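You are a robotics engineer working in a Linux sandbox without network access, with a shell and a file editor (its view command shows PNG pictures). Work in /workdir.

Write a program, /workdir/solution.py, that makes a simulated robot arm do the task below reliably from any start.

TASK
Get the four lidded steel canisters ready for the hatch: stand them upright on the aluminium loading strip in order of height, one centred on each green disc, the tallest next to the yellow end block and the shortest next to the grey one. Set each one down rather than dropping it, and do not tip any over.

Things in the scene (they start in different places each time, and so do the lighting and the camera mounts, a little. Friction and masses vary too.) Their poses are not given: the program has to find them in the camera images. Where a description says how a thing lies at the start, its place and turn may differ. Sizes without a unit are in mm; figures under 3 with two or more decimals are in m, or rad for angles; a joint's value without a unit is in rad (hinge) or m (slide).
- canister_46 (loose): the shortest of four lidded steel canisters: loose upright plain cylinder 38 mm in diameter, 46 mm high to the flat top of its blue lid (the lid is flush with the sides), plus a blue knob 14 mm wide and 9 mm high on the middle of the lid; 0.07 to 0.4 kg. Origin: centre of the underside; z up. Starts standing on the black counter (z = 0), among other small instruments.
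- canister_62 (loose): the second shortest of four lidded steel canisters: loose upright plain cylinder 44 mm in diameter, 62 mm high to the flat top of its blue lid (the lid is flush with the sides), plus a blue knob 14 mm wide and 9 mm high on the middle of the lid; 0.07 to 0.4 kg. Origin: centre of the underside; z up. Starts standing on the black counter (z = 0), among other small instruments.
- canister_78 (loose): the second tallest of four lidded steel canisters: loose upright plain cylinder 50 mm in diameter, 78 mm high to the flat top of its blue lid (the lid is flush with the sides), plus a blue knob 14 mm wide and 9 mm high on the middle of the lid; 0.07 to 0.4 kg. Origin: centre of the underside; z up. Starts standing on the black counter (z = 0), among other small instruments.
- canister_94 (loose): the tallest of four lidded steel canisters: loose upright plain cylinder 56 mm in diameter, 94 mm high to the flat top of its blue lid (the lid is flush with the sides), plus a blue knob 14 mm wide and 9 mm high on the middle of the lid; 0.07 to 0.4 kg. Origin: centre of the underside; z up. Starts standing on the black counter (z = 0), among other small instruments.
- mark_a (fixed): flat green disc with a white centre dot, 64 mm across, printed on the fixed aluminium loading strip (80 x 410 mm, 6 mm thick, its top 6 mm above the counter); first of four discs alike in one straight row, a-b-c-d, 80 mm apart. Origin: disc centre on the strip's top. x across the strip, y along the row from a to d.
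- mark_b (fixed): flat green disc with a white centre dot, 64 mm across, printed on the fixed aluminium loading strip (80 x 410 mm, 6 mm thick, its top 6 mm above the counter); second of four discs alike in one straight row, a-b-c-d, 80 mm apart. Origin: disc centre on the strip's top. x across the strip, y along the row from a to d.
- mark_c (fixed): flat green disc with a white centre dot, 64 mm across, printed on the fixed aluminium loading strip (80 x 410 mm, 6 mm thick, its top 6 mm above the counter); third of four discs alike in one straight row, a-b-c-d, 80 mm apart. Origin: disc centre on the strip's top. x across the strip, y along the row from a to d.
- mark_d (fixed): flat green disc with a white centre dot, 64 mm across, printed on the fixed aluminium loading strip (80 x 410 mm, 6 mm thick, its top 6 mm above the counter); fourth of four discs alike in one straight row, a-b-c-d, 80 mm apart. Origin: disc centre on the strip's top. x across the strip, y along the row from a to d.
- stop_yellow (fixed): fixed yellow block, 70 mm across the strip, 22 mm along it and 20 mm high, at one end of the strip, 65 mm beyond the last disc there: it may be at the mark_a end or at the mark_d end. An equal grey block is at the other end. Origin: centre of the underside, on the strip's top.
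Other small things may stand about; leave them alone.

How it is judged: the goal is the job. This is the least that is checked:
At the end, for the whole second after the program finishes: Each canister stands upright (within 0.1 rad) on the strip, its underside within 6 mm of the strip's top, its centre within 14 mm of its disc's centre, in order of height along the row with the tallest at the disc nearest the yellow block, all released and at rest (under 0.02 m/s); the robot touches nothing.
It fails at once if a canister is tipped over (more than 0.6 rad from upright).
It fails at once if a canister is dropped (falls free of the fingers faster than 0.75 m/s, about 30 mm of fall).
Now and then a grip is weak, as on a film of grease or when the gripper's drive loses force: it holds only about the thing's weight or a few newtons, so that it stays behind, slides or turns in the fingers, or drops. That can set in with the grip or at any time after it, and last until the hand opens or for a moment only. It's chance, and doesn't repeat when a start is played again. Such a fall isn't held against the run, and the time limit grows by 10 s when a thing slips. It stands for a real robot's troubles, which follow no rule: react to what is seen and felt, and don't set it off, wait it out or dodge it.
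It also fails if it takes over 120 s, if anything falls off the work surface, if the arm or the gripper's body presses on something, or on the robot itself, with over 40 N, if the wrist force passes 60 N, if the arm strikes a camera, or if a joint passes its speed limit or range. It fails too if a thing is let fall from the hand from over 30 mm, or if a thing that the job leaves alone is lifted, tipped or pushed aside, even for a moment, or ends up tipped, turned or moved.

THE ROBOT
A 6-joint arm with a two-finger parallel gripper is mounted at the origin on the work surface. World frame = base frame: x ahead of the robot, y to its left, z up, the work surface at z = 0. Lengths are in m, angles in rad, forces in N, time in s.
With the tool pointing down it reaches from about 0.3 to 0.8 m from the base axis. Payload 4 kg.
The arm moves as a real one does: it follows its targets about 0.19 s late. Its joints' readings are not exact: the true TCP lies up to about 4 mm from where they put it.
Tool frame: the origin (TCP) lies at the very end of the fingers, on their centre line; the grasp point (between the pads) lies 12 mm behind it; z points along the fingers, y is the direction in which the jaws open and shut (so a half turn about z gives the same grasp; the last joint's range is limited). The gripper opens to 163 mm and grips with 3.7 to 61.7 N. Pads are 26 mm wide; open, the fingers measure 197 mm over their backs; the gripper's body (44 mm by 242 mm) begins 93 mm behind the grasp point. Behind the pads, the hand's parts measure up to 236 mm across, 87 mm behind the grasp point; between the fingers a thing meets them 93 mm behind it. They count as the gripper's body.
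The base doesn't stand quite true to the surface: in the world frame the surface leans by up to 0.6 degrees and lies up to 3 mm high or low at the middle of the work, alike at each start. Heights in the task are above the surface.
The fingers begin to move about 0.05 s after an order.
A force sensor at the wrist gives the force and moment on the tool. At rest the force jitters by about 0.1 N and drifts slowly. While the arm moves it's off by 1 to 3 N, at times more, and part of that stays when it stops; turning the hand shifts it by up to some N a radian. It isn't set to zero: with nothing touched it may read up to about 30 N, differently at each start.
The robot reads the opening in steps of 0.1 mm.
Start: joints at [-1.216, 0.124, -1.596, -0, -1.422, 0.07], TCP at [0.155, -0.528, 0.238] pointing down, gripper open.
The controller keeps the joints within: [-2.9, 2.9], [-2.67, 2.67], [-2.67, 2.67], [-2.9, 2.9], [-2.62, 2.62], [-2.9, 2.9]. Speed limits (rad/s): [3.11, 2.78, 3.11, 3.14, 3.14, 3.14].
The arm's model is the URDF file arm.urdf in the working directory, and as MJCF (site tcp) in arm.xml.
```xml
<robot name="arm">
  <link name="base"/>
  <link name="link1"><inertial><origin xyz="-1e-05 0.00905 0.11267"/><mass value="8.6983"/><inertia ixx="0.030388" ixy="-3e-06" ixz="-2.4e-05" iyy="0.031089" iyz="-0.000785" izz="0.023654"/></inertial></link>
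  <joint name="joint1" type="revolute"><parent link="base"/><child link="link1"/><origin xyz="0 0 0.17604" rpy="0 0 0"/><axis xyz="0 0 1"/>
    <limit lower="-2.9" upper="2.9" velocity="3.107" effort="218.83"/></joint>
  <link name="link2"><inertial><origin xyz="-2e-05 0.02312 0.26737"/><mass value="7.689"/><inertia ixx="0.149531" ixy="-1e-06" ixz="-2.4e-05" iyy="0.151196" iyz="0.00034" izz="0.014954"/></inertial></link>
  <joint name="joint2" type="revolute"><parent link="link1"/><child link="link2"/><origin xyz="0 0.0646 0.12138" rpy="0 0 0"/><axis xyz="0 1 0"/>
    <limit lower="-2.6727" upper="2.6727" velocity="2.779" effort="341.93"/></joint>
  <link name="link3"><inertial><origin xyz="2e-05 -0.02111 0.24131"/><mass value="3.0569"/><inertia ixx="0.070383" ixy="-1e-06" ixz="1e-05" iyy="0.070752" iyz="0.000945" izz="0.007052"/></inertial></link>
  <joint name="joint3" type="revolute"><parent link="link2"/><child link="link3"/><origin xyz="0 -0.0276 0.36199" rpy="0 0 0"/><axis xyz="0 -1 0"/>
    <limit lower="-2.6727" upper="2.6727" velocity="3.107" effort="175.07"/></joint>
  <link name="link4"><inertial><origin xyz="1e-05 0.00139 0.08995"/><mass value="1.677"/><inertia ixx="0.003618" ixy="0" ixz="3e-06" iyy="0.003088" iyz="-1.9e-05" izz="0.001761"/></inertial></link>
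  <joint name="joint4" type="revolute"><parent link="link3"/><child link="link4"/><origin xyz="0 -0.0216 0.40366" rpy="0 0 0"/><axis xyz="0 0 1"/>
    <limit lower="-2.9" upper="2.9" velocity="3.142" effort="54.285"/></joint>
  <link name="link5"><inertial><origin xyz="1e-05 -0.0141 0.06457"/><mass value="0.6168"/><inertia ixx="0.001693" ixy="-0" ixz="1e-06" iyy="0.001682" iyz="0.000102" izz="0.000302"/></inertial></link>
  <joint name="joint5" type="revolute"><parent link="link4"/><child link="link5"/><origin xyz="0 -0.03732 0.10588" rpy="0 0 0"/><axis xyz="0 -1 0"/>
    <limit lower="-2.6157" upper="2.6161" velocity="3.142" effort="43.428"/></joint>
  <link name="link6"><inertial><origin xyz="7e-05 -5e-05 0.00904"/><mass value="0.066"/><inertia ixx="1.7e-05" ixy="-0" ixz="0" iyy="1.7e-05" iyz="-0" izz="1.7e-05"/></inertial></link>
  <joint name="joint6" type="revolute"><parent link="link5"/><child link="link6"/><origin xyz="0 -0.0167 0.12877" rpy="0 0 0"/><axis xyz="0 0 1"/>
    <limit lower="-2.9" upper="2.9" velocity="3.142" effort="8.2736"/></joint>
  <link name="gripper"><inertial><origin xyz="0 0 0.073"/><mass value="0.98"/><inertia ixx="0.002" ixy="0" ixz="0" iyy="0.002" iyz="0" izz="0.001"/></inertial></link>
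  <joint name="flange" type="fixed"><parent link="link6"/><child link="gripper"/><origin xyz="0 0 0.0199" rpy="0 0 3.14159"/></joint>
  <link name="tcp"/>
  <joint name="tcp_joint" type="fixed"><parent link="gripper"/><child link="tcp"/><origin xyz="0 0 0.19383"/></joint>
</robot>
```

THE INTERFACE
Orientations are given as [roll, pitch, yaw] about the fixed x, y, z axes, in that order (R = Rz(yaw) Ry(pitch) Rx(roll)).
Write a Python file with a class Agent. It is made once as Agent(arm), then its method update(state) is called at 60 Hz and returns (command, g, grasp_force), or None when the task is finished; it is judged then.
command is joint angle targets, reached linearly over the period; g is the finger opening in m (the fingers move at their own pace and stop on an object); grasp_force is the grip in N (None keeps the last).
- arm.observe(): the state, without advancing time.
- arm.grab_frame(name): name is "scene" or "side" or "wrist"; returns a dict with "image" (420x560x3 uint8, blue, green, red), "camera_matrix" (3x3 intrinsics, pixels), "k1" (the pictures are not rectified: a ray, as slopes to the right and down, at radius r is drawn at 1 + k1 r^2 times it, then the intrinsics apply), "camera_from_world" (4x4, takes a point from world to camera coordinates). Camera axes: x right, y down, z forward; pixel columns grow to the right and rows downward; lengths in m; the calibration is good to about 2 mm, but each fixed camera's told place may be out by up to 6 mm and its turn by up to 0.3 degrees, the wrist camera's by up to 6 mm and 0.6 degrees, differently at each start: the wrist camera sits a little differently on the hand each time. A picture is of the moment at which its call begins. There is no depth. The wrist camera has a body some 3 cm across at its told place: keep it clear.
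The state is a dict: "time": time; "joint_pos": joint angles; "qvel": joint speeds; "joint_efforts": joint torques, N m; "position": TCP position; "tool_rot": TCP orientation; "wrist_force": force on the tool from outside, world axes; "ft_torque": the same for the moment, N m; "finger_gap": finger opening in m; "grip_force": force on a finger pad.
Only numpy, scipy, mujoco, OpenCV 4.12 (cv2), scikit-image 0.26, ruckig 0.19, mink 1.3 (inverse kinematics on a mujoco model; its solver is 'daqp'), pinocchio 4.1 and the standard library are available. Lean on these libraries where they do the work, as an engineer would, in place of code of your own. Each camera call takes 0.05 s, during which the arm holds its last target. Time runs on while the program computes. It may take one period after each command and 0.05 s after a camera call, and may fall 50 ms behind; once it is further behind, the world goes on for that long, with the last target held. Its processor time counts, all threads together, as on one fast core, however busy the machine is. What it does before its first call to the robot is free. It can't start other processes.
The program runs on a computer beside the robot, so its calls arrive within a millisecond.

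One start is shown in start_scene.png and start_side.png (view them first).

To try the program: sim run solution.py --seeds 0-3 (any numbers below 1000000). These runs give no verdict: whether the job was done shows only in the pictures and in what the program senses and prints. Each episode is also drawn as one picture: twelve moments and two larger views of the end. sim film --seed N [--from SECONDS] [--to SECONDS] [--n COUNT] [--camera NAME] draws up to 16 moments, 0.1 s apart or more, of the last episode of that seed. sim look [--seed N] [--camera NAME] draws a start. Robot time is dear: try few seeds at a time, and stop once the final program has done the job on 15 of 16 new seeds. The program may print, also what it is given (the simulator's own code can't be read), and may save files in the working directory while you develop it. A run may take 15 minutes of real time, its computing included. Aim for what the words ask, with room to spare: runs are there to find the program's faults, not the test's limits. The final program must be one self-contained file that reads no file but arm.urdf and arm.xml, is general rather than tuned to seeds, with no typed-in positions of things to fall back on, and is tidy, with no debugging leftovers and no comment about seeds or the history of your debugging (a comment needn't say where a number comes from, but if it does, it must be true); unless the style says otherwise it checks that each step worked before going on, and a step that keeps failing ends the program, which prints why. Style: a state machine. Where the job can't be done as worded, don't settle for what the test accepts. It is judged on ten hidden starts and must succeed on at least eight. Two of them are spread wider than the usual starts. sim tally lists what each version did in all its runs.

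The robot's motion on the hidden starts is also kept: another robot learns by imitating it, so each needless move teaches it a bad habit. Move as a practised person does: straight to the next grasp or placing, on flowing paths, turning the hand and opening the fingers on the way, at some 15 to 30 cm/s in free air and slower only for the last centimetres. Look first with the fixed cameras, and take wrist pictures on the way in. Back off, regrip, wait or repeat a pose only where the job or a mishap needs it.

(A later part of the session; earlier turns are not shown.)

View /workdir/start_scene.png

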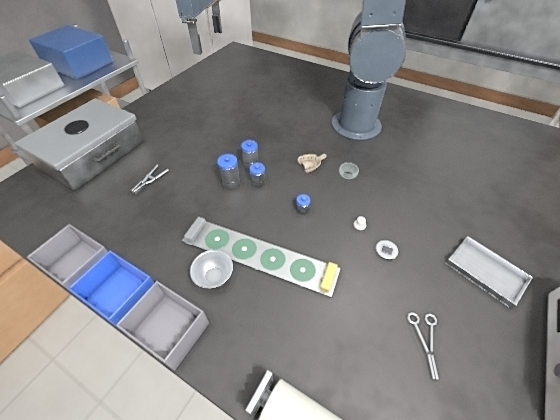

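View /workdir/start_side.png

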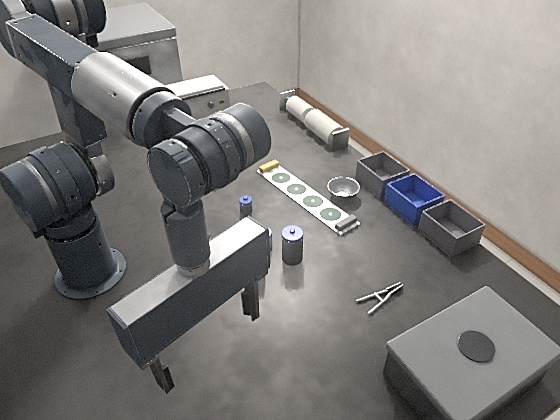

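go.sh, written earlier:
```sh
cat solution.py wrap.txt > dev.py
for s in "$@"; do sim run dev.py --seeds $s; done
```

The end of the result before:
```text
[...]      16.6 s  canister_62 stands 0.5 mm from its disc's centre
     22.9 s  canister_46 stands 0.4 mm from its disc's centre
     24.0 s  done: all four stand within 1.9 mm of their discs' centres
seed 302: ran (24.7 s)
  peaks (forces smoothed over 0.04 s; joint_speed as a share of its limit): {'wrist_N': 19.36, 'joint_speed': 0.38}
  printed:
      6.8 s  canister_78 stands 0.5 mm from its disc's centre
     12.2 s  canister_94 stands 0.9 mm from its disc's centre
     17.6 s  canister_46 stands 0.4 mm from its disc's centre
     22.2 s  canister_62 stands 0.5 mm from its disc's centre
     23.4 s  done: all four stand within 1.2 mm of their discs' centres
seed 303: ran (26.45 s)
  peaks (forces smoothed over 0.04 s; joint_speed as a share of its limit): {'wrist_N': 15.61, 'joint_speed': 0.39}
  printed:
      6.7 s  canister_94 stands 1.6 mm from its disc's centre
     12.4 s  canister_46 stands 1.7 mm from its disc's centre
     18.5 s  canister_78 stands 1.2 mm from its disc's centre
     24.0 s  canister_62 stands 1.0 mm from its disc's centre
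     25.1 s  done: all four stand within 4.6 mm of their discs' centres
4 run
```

```bash
cd /workdir; cat > ends.py <<'E'
import cv2,glob,sys,os,numpy as np
ims=[]
for s in sys.argv[1:]:
    f=max(glob.glob(f'pics/film_*_{s}.png'),key=os.path.getmtime); a=cv2.imread(f)
    im=np.hstack([cv2.resize(a[:225,:300],None,fx=2,fy=2,interpolation=cv2.INTER_CUBIC)[:,50:550],a[675:1125,:600],a[675:1125,700:1200]]); cv2.putText(im,s,(10,60),0,1.2,(0,255,255),2); ims.append(im)
cv2.imwrite('m.png',np.vstack(ims))
E
python ends.py 300 301 302 303
```

View /workdir/m.png

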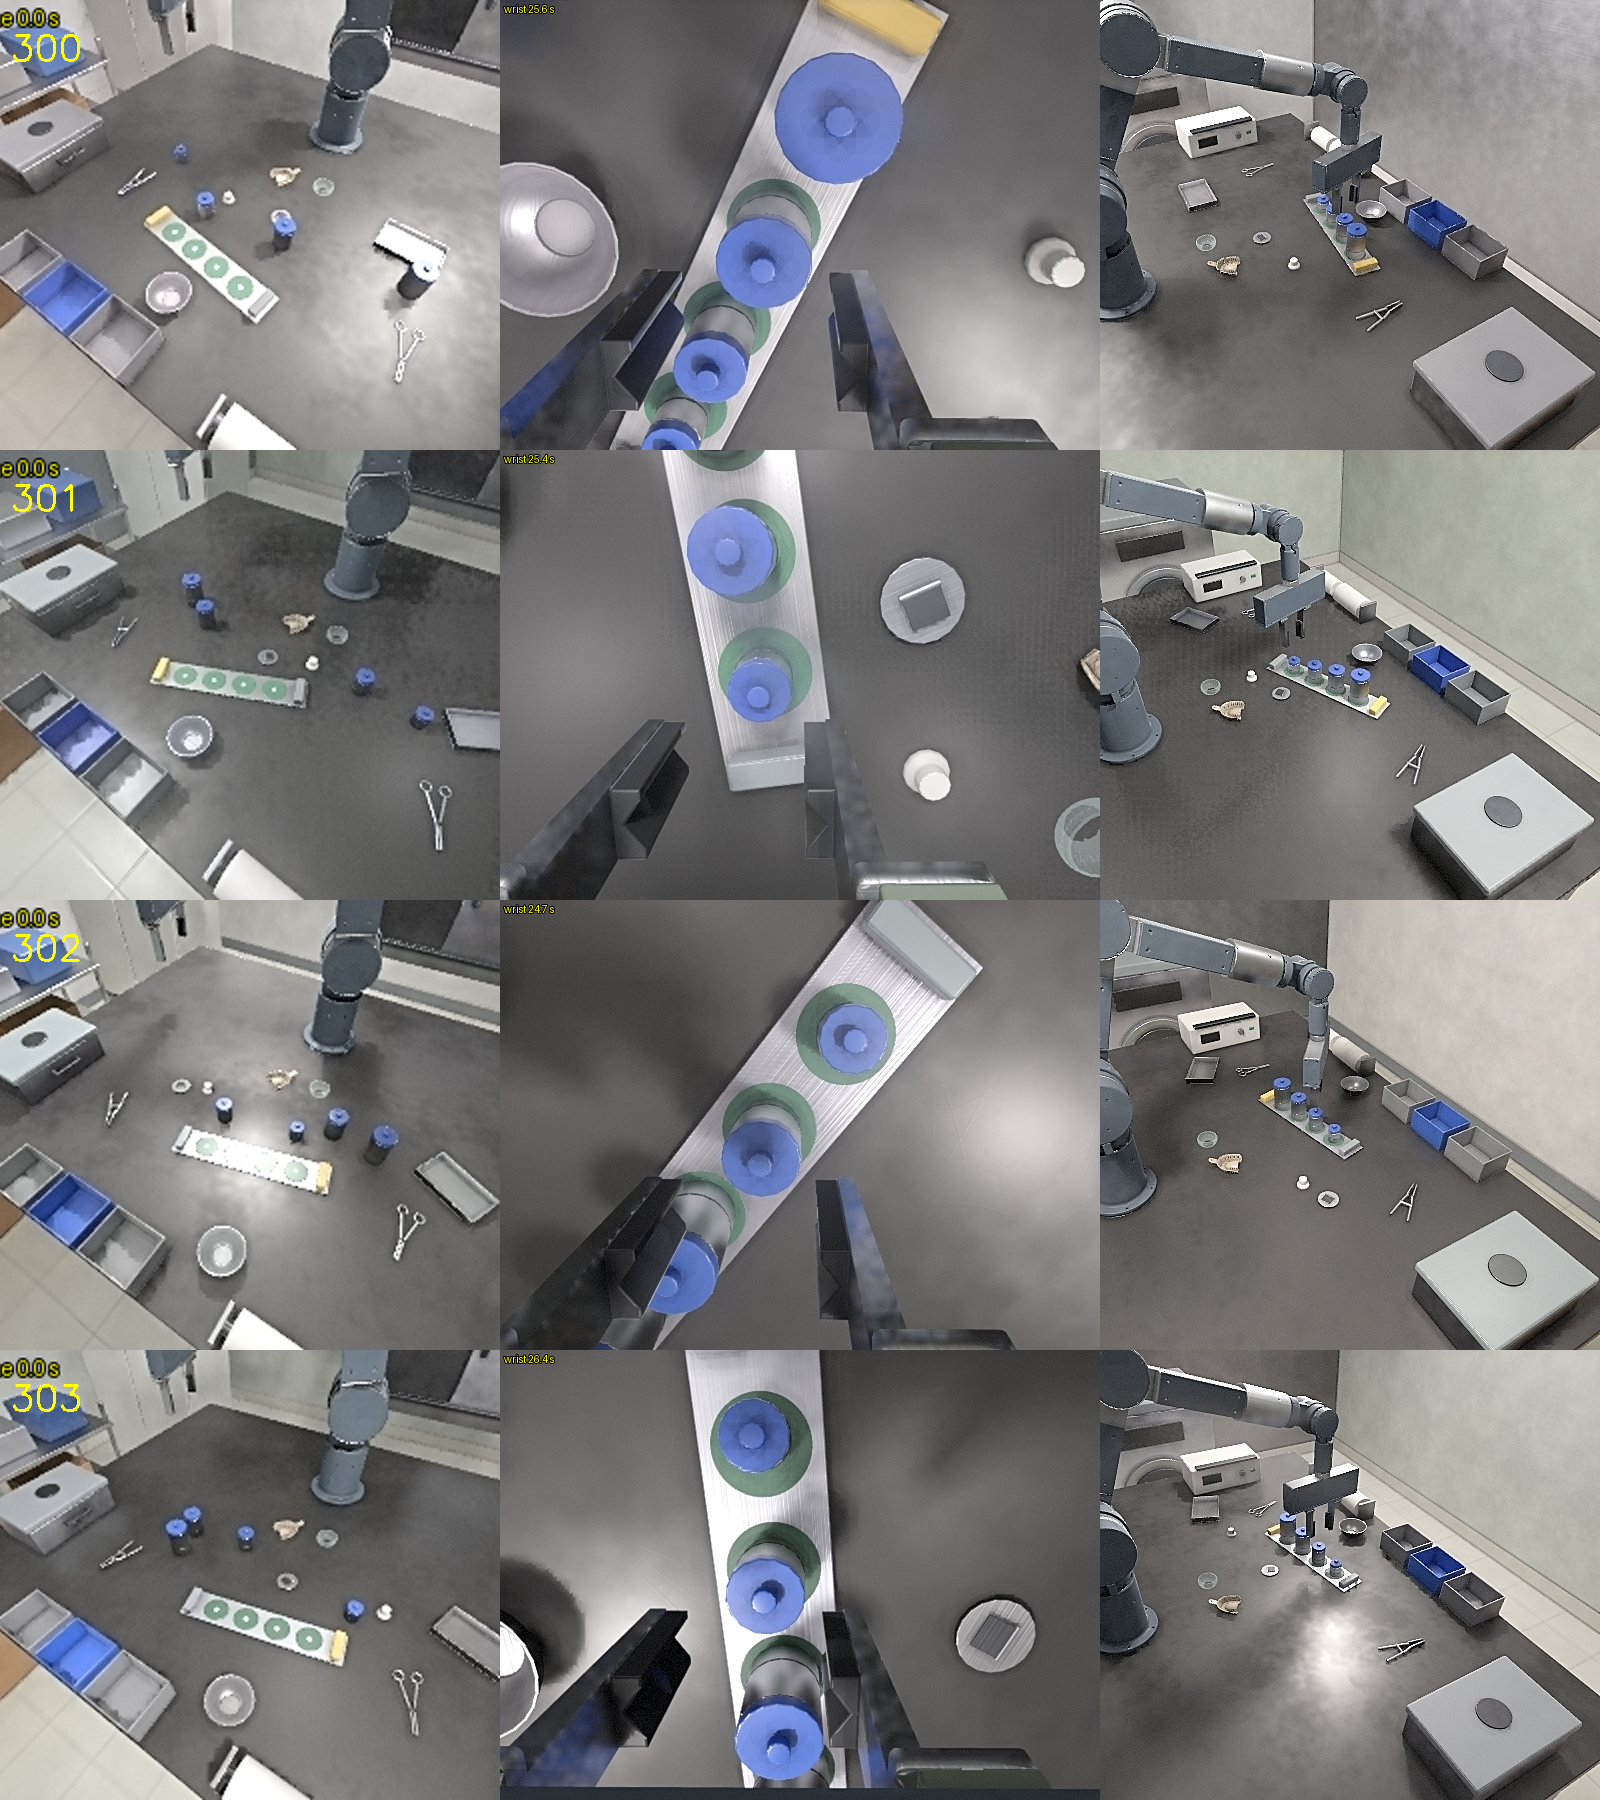

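```bash
cd /workdir; rm pics/part_*; sim film --seed 303 --from 12.0 --to 13.5 --n 16 --camera wrist; cp pics/part_*_303.png m0.png; rm pics/part_*; sim film --seed 303 --from 21 --to 25 --n 16 --camera wrist; cp pics/part_*_303.png m1.png
```

View /workdir/m0.png

View /workdir/m1.png

```text
picture: /workdir/pics/part_0_303.png
picture: /workdir/pics/part_0_303.png
```

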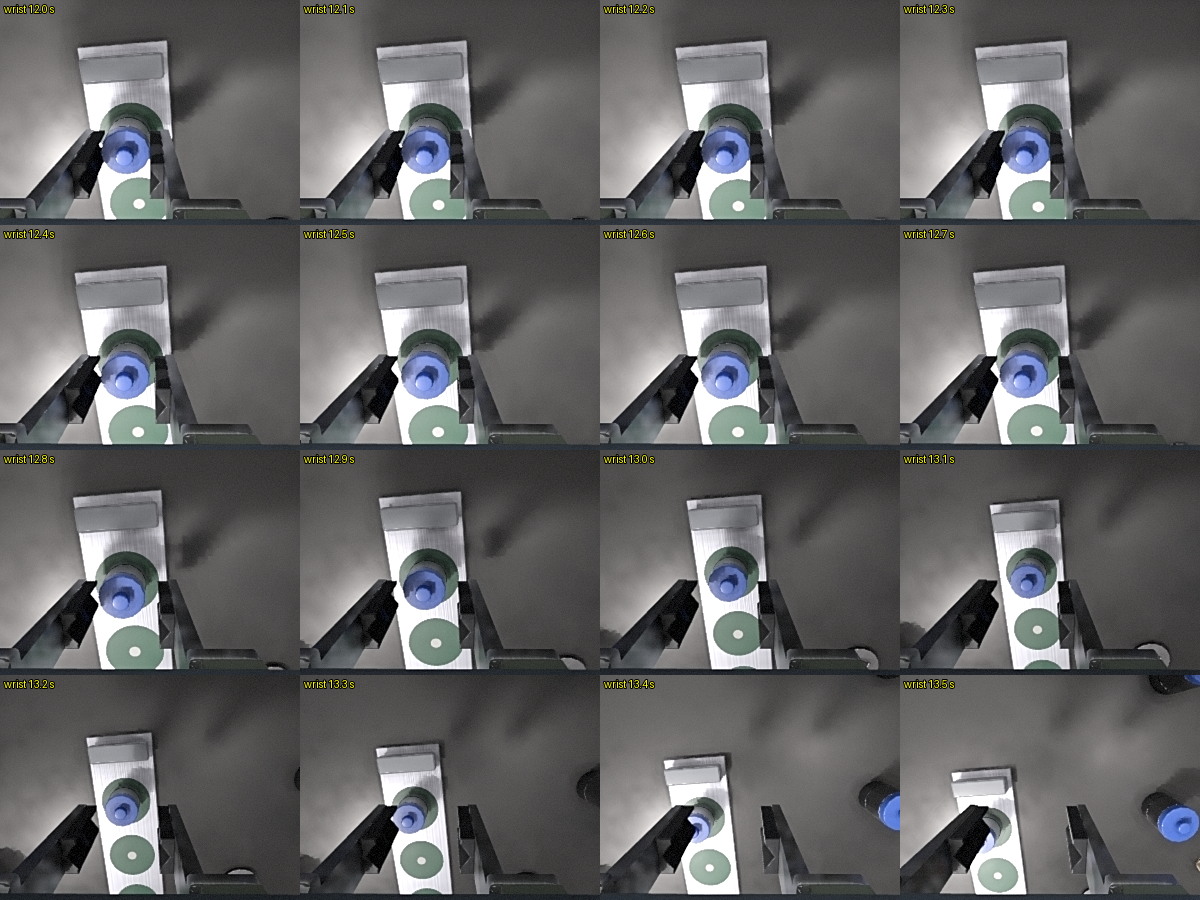

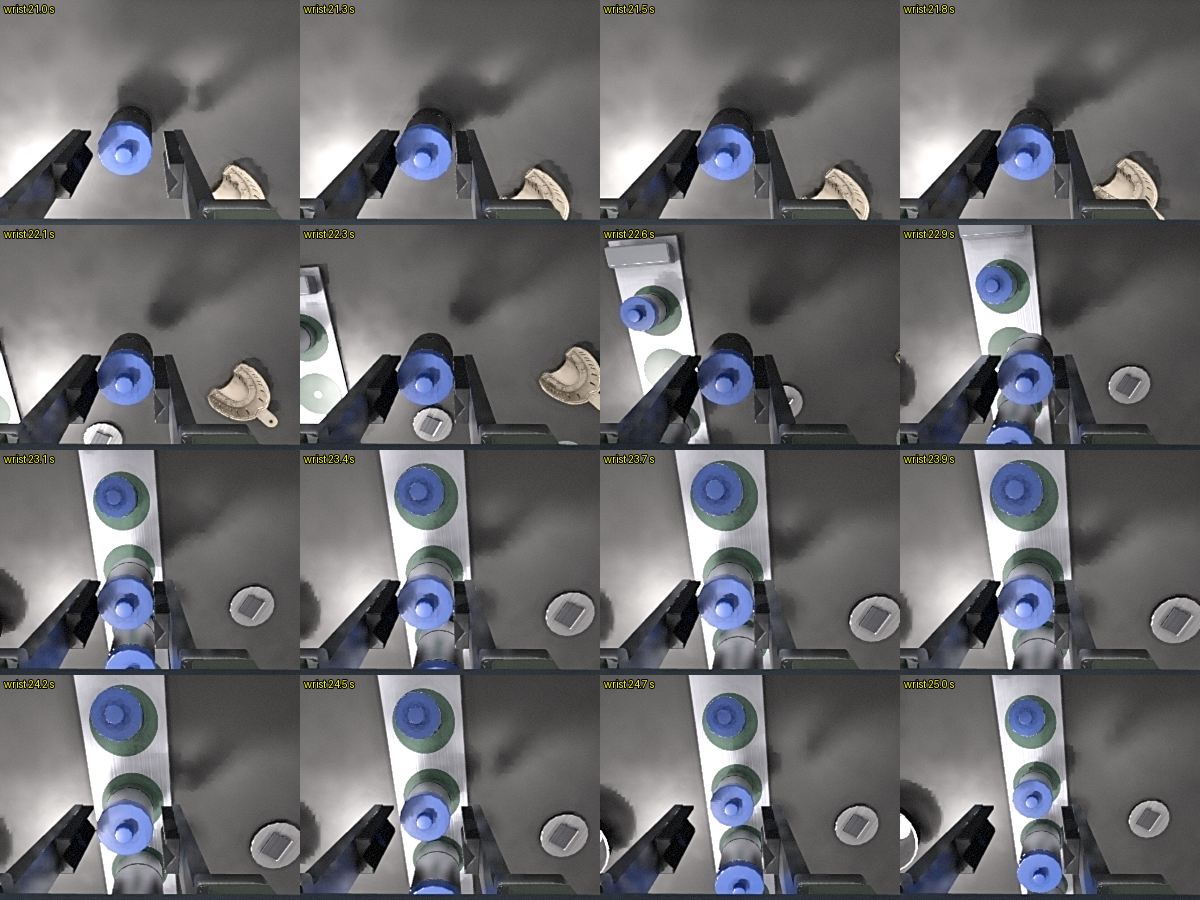

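```bash
cd /workdir; sim run solution.py --seeds 304-309 | grep -v "drawn\|printed"; python ends.py 304 305 306 307 308 309; python -c "
import cv2; a=cv2.imread('m.png'); cv2.imwrite('m.png',cv2.resize(a,None,fx=.7,fy=.7,interpolation=3))"
```

View /workdir/m.png

```text
seed 304: ran (25.9 s)
  peaks (forces smoothed over 0.04 s; joint_speed as a share of its limit): {'wrist_N': 14.34, 'joint_speed': 0.28}
      7.6 s  canister_46 stands 0.4 mm from its disc's centre
     12.6 s  canister_62 stands 1.0 mm from its disc's centre
     18.1 s  canister_78 stands 0.8 mm from its disc's centre
     23.5 s  canister_94 stands 1.0 mm from its disc's centre
     24.6 s  done: all four stand within 2.3 mm of their discs' centres
seed 305: ran (26.25 s)
  peaks (forces smoothed over 0.04 s; joint_speed as a share of its limit): {'wrist_N': 18.33, 'joint_speed': 0.31}
      6.1 s  canister_62 stands 0.6 mm from its disc's centre
     11.6 s  canister_78 stands 0.4 mm from its disc's centre
     14.3 s  the grip on canister_94 is failing
     18.2 s  canister_94 stands 0.9 mm from its disc's centre
     23.7 s  canister_46 stands 0.7 mm from its disc's centre
     24.9 s  done: all four stand within 0.9 mm of their discs' centres
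seed 306: ran (24.32 s)
  peaks (forces smoothed over 0.04 s; joint_speed as a share of its limit): {'wrist_N': 15.39, 'joint_speed': 0.26}
      5.8 s  canister_62 stands 1.0 mm from its disc's centre
     10.8 s  canister_94 stands 0.6 mm from its disc's centre
     16.5 s  canister_78 stands 0.6 mm from its disc's centre
     21.8 s  canister_46 stands 0.8 mm from its disc's centre
     23.0 s  done: all four stand within 0.9 mm of their discs' centres
seed 307: ran (25.67 s)
  peaks (forces smoothed over 0.04 s; joint_speed as a share of its limit): {'wrist_N': 15.11, 'joint_speed': 0.2}
      6.3 s  canister_78 stands 0.6 mm from its disc's centre
     11.4 s  canister_46 stands 0.6 mm from its disc's centre
     17.4 s  canister_94 stands 0.9 mm from its disc's centre
     23.2 s  canister_62 stands 0.3 mm from its disc's centre
     24.3 s  done: all four stand within 1.6 mm of their discs' centres
seed 308: ran (26.82 s)
  peaks (forces smoothed over 0.04 s; joint_speed as a share of its limit): {'wrist_N': 13.47, 'joint_speed': 0.28}
      6.5 s  canister_94 stands 1.0 mm from its disc's centre
     12.6 s  canister_46 stands 1.2 mm from its disc's centre
     19.4 s  canister_78 stands 0.9 mm from its disc's centre
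     24.4 s  canister_62 stands 0.5 mm from its disc's centre
     25.5 s  done: all four stand within 1.7 mm of their discs' centres
seed 309: ran (25.97 s)
  peaks (forces smoothed over 0.04 s; joint_speed as a share of its limit): {'wrist_N': 16.18, 'joint_speed': 0.26}
      3.0 s  the grip on canister_46 is failing
      3.5 s  canister_46 stands 216.9 mm from its disc's centre and needs another try
      7.5 s  canister_46 stands 0.5 mm from its disc's centre
     12.2 s  canister_78 stands 1.9 mm from its disc's centre
     17.1 s  canister_94 stands 0.6 mm from its disc's centre
     23.6 s  canister_62 stands 0.4 mm from its disc's centre
     24.6 s  done: all four stand within 1.9 mm of their discs' centres
6 run
```

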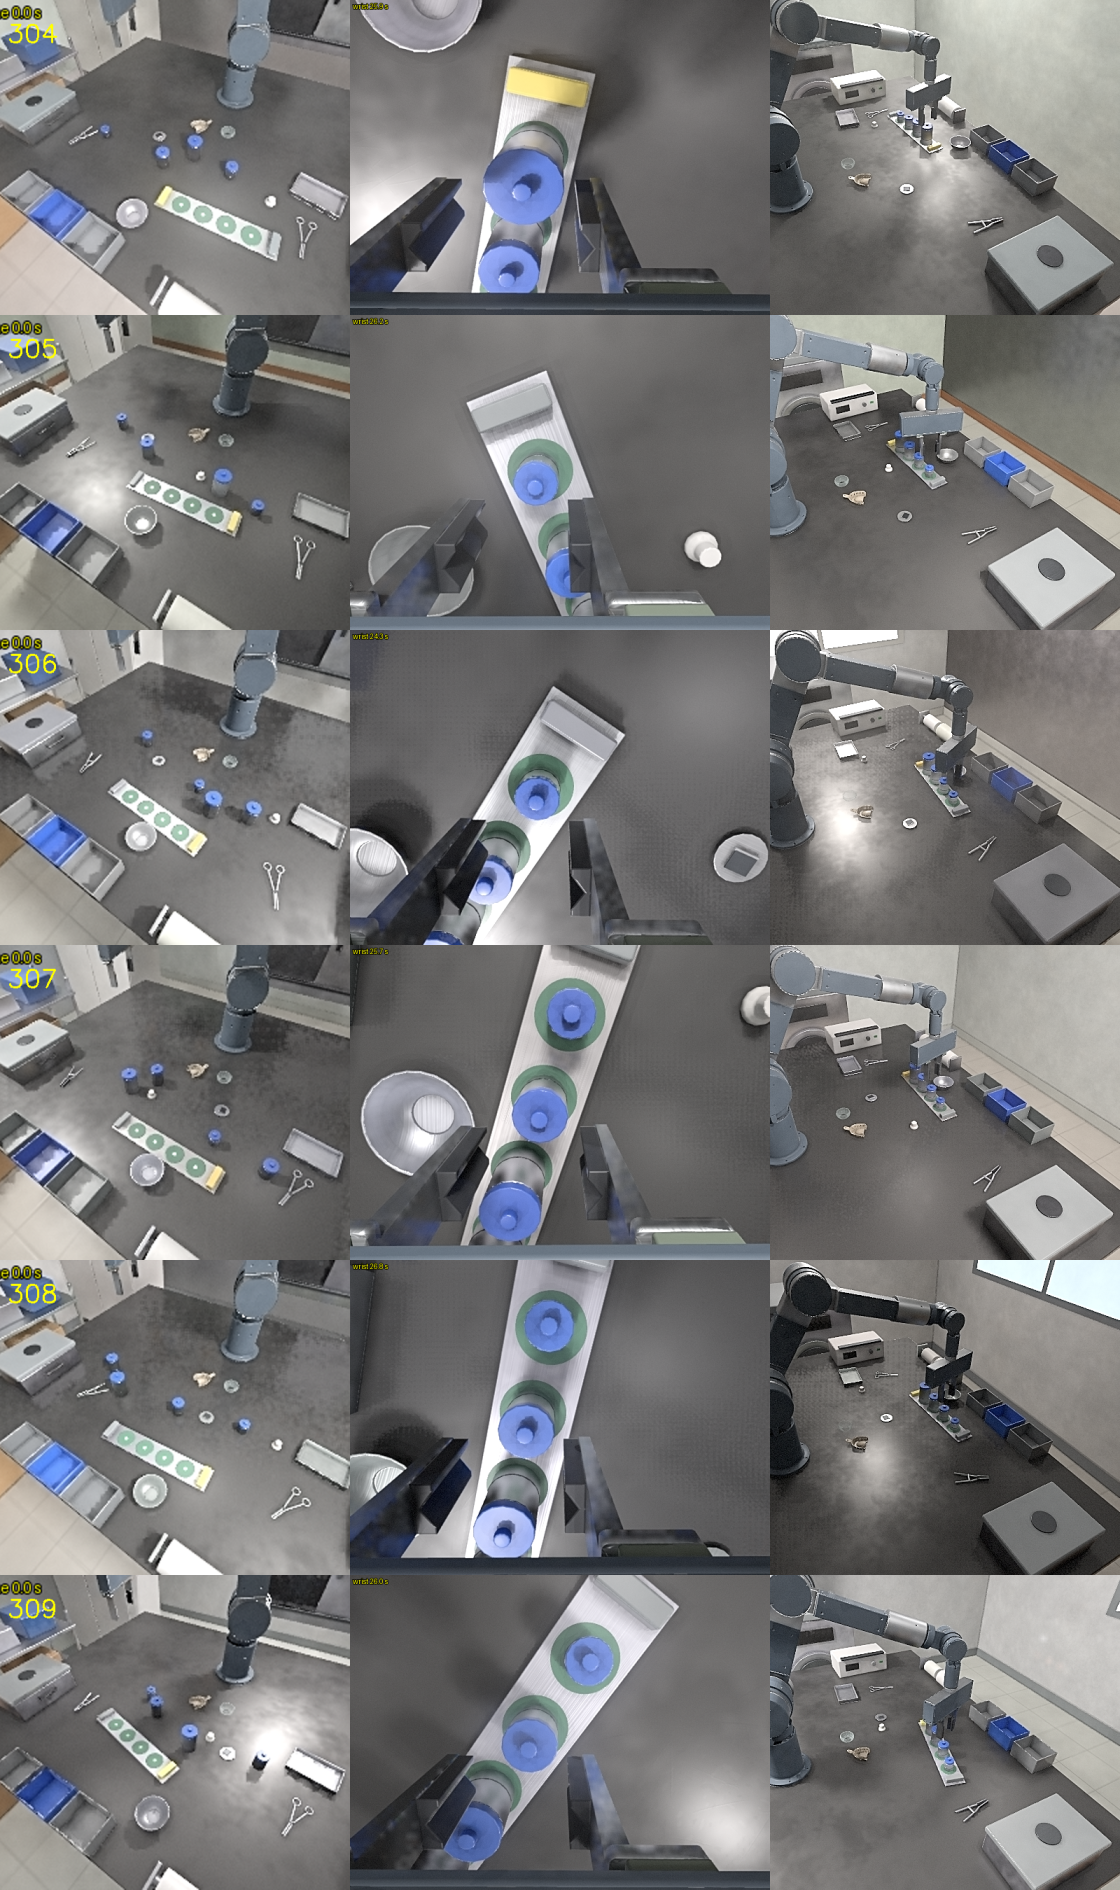

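```bash
cd /workdir; sim run solution.py --seeds 310-315 | grep -v "drawn\|printed"; python ends.py 310 311 312 313 314 315; python -c "
import cv2,glob,numpy as np; a=cv2.imread('m.png'); cv2.imwrite('m.png',cv2.resize(a,None,fx=.7,fy=.7,interpolation=3))
ims=[]
for s in range(300,316):
    f=cv2.imread(glob.glob(f'pics/film_*_{s}.png')[0],0); a,b=f[:225,:300],f[450:675,900:1200]
    ims.append(cv2.resize(np.dstack([a,a,b])[40:210,50:290],None,fx=2,fy=2,interpolation=2))
cv2.imwrite('m0.png',np.vstack([np.hstack(ims[i:i+4]) for i in range(0,16,4)]))"; sim tally solution.py | tail -30
```

View /workdir/m.png

View /workdir/m0.png

```text
seed 310: ran (27.85 s)
  peaks (forces smoothed over 0.04 s; joint_speed as a share of its limit): {'wrist_N': 17.91, 'joint_speed': 0.23}
      6.4 s  canister_46 stands 0.7 mm from its disc's centre
     12.0 s  canister_94 stands 0.6 mm from its disc's centre
     14.6 s  the grip on canister_62 is failing
     15.1 s  canister_62 stands 172.0 mm from its disc's centre and needs another try
     18.5 s  canister_62 stands 0.8 mm from its disc's centre
     25.4 s  canister_78 stands 0.7 mm from its disc's centre
     26.5 s  done: all four stand within 2.9 mm of their discs' centres
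seed 311: ran (24.25 s)
  peaks (forces smoothed over 0.04 s; joint_speed as a share of its limit): {'wrist_N': 14.39, 'joint_speed': 0.28}
      5.9 s  canister_94 stands 1.1 mm from its disc's centre
     11.5 s  canister_78 stands 0.5 mm from its disc's centre
     16.5 s  canister_62 stands 0.4 mm from its disc's centre
     21.7 s  canister_46 stands 0.6 mm from its disc's centre
     22.9 s  done: all four stand within 3.0 mm of their discs' centres
seed 312: ran (23.98 s)
  peaks (forces smoothed over 0.04 s; joint_speed as a share of its limit): {'wrist_N': 19.28, 'joint_speed': 0.26}
      6.2 s  canister_94 stands 1.0 mm from its disc's centre
     12.1 s  canister_46 stands 0.8 mm from its disc's centre
     16.9 s  canister_78 stands 0.8 mm from its disc's centre
     21.5 s  canister_62 stands 0.6 mm from its disc's centre
     22.6 s  done: all four stand within 2.5 mm of their discs' centres
seed 313: ran (27.48 s)
  peaks (forces smoothed over 0.04 s; joint_speed as a share of its limit): {'wrist_N': 16.19, 'joint_speed': 0.25}
      3.7 s  the grip on canister_94 is failing
      9.0 s  canister_94 stands 0.8 mm from its disc's centre
     14.9 s  canister_78 stands 0.4 mm from its disc's centre
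     19.7 s  canister_62 stands 0.3 mm from its disc's centre
     24.9 s  canister_46 stands 0.3 mm from its disc's centre
     26.1 s  done: all four stand within 1.3 mm of their discs' centres
seed 314: ran (24.78 s)
  peaks (forces smoothed over 0.04 s; joint_speed as a share of its limit): {'wrist_N': 23.34, 'joint_speed': 0.22}
      5.9 s  canister_94 stands 1.1 mm from its disc's centre
     11.9 s  canister_62 stands 0.9 mm from its disc's centre
     16.3 s  canister_78 stands 1.0 mm from its disc's centre
     22.3 s  canister_46 stands 0.8 mm from its disc's centre
     23.4 s  done: all four stand within 1.2 mm of their discs' centres
seed 315: ran (26.98 s)
  peaks (forces smoothed over 0.04 s; joint_speed as a share of its limit): {'wrist_N': 16.57, 'joint_speed': 0.24}
      6.4 s  canister_78 stands 2.2 mm from its disc's centre
     12.5 s  canister_46 stands 1.1 mm from its disc's centre
     18.7 s  canister_94 stands 2.2 mm from its disc's centre
     24.5 s  canister_62 stands 1.0 mm from its disc's centre
     25.6 s  done: all four stand within 2.7 mm of their discs' centres
6 run
versions 1-1: 1 runs
version 2, probe.py: 8 runs, on seeds 0,2-7,201; peak wrist force 0 N, highest fall 0 mm, largest shift of a thing to be left alone 0 mm
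version 3, probe2.py: 1 runs, on seeds 1; peak wrist force 1 N, highest fall 0 mm, largest shift of a thing to be left alone 0 mm
version 4, dev.py: 1 runs, on seeds 1; peak wrist force 16 N, highest fall 0 mm, largest shift of a thing to be left alone 0 mm
version 5, dev.py: 3 runs, on seeds 1,17,26; peak wrist force 18 N, highest fall 0 mm, largest shift of a thing to be left alone 0 mm
version 6, dev.py: 4 runs, on seeds 20-21,26,31; peak wrist force 20 N, highest fall 0 mm, largest shift of a thing to be left alone 0 mm
version 7, dev.py: 6 runs, on seeds 100-105; peak wrist force 18 N, highest fall 0 mm, largest shift of a thing to be left alone 0 mm
version 8, dev.py: 6 runs, on seeds 101,106-110; peak wrist force 18 N, highest fall 0 mm, largest shift of a thing to be left alone 0 mm
version 9, dev_inject.py: 1 runs, on seeds 3; peak wrist force 3 N, highest fall 38 mm, largest shift of a thing to be left alone 0 mm
version 10, dev_inject.py: 1 runs, on seeds 3; peak wrist force 3 N, highest fall 38 mm, largest shift of a thing to be left alone 0 mm
version 11, dev_inject.py: 1 runs, on seeds 3; peak wrist force 17 N, highest fall 44 mm, largest shift of a thing to be left alone 0 mm
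version 12, solution.py: 4 runs, on seeds 200-203; peak wrist force 33 N, highest fall 0 mm, largest shift of a thing to be left alone 9 mm
version 13, solution.py as it stands: 17 runs, on seeds 201,300-315; peak wrist force 23 N, highest fall 0 mm, largest shift of a thing to be left alone 0 mm
```

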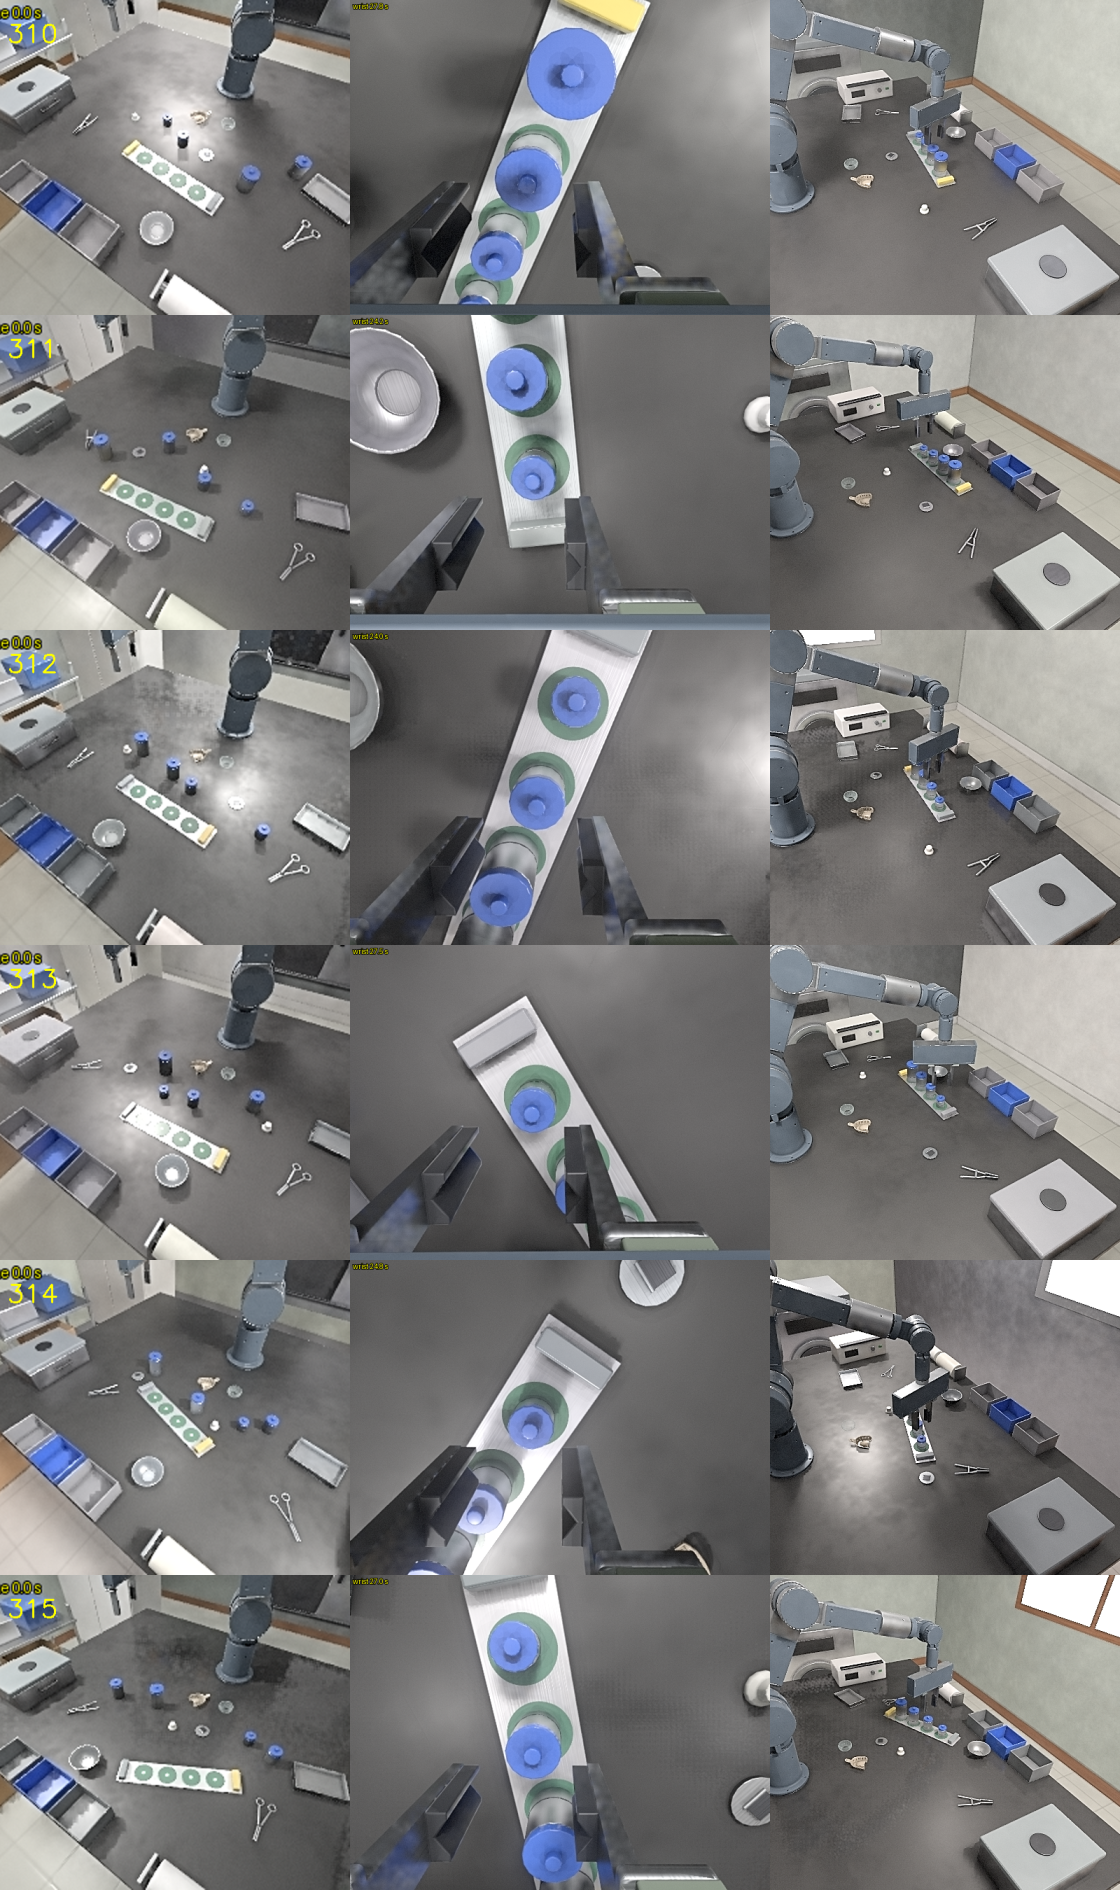

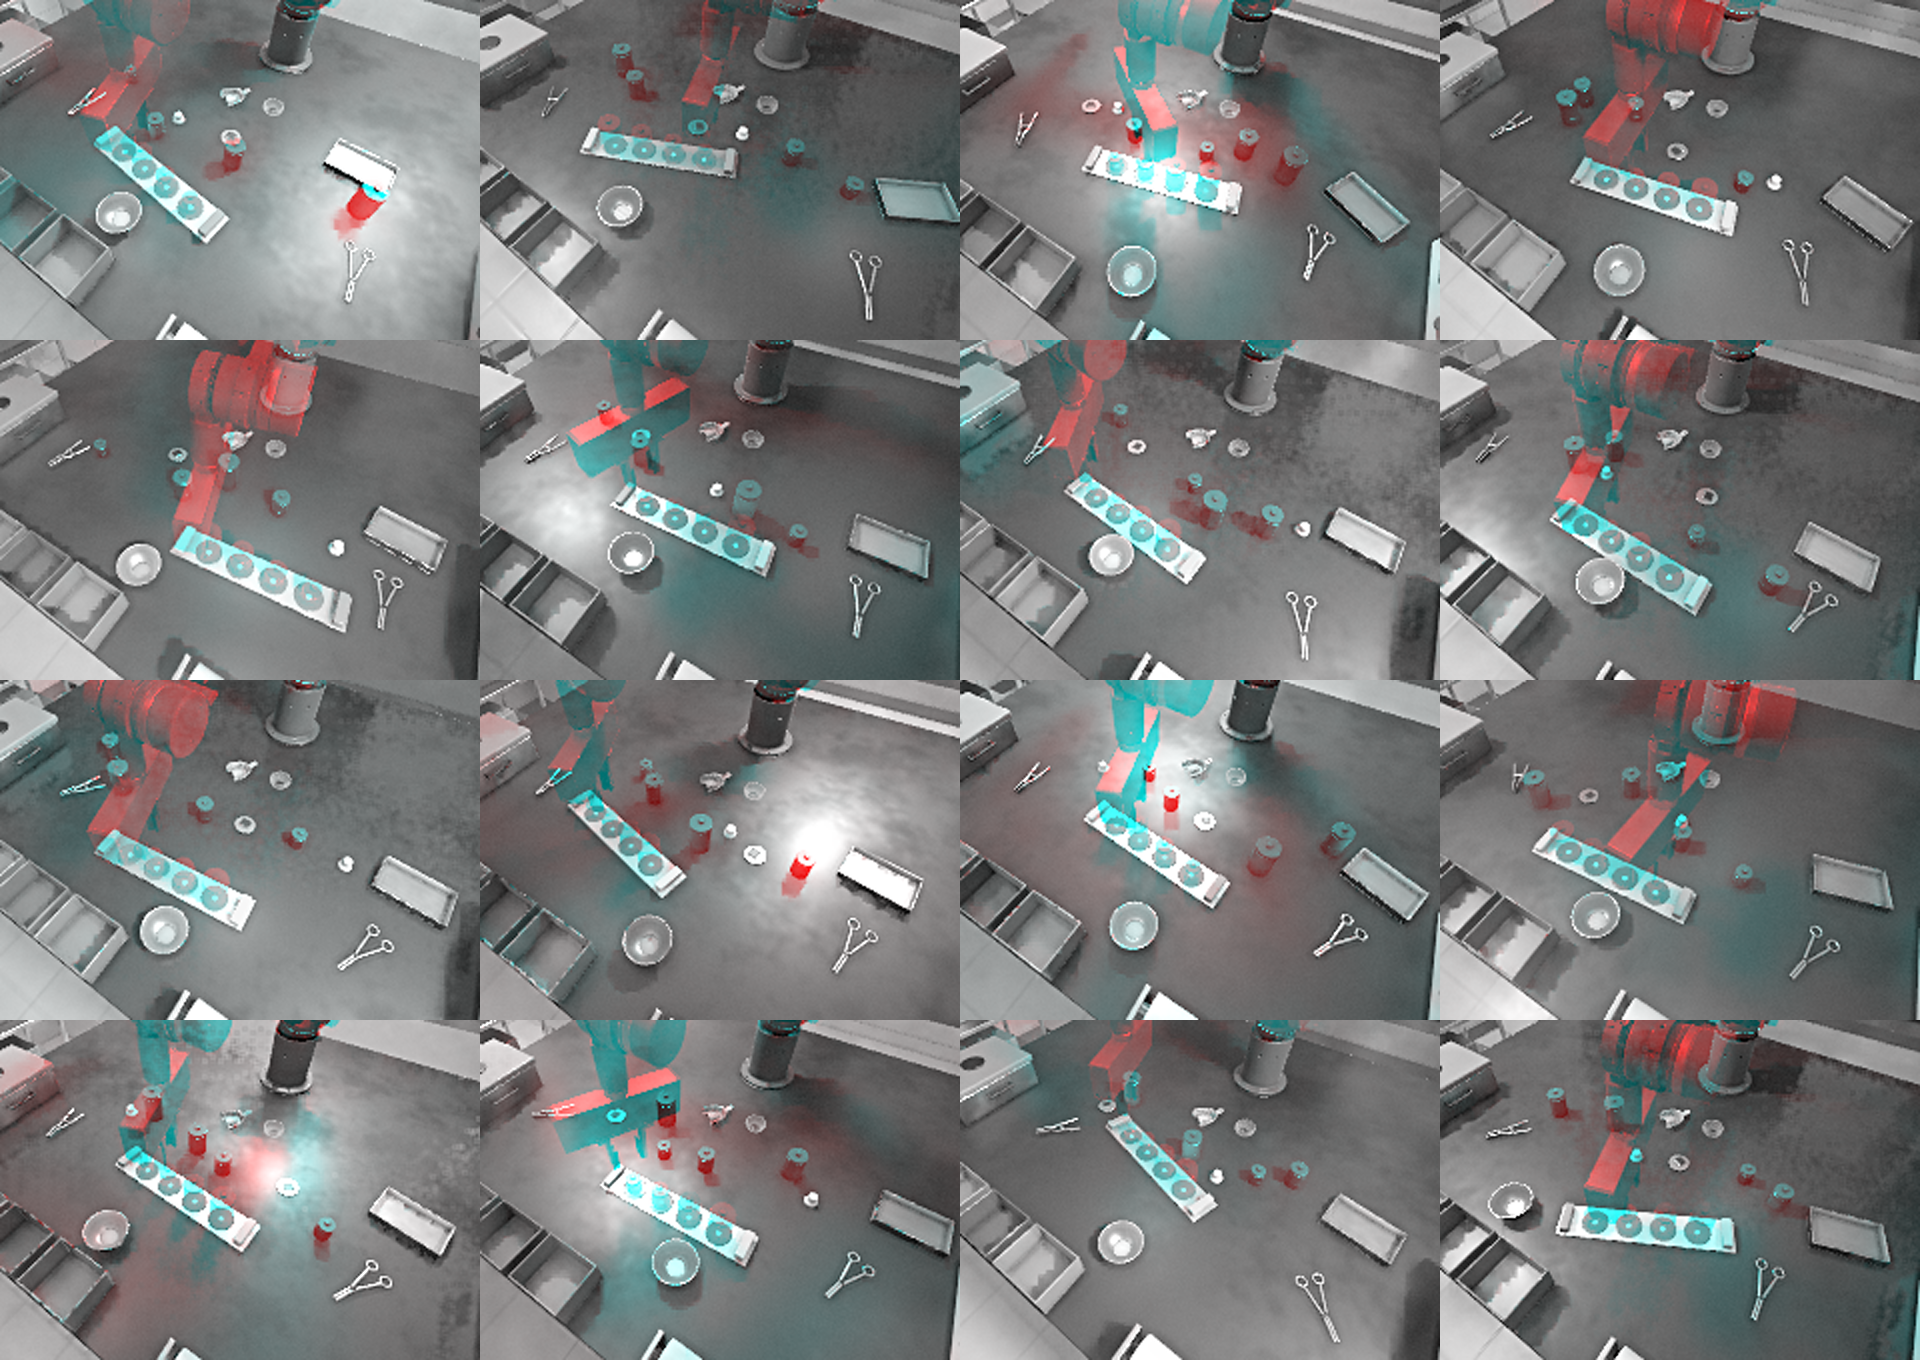

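```bash
cd /workdir; python - <<'E'
import re,ast
s=open('solution.py').read(); t=ast.parse(s)
names={n.name for n in ast.walk(t) if isinstance(n,(ast.FunctionDef,ast.ClassDef))}|set(re.findall(r'\b[A-Z_]{3,}\b',s))|{(a.asname or a.name) for n in ast.walk(t) if isinstance(n,(ast.Import,ast.ImportFrom)) for a in n.names}
print('used once:',[n for n in names if len(re.findall(r'\b'+n+r'\b',s))<2], len(s.splitlines()))
E
grep -n -i "seed\|debug\|pickle\|open(" solution.py; mkdir -p dev; mv t*.py probe*.py per.py an.py audit.py show.py ends.py v1.py dev.py dev_inject.py go.sh *.txt m*.png motion.pkl data runs looks dev/; ls
```

```text
used once: ['RANSAC', 'CC_STAT_AREA', 'INTER_LINEAR'] 956
arm.urdf
arm.xml
dev
pics
solution.py
start_scene.png
start_side.png
```

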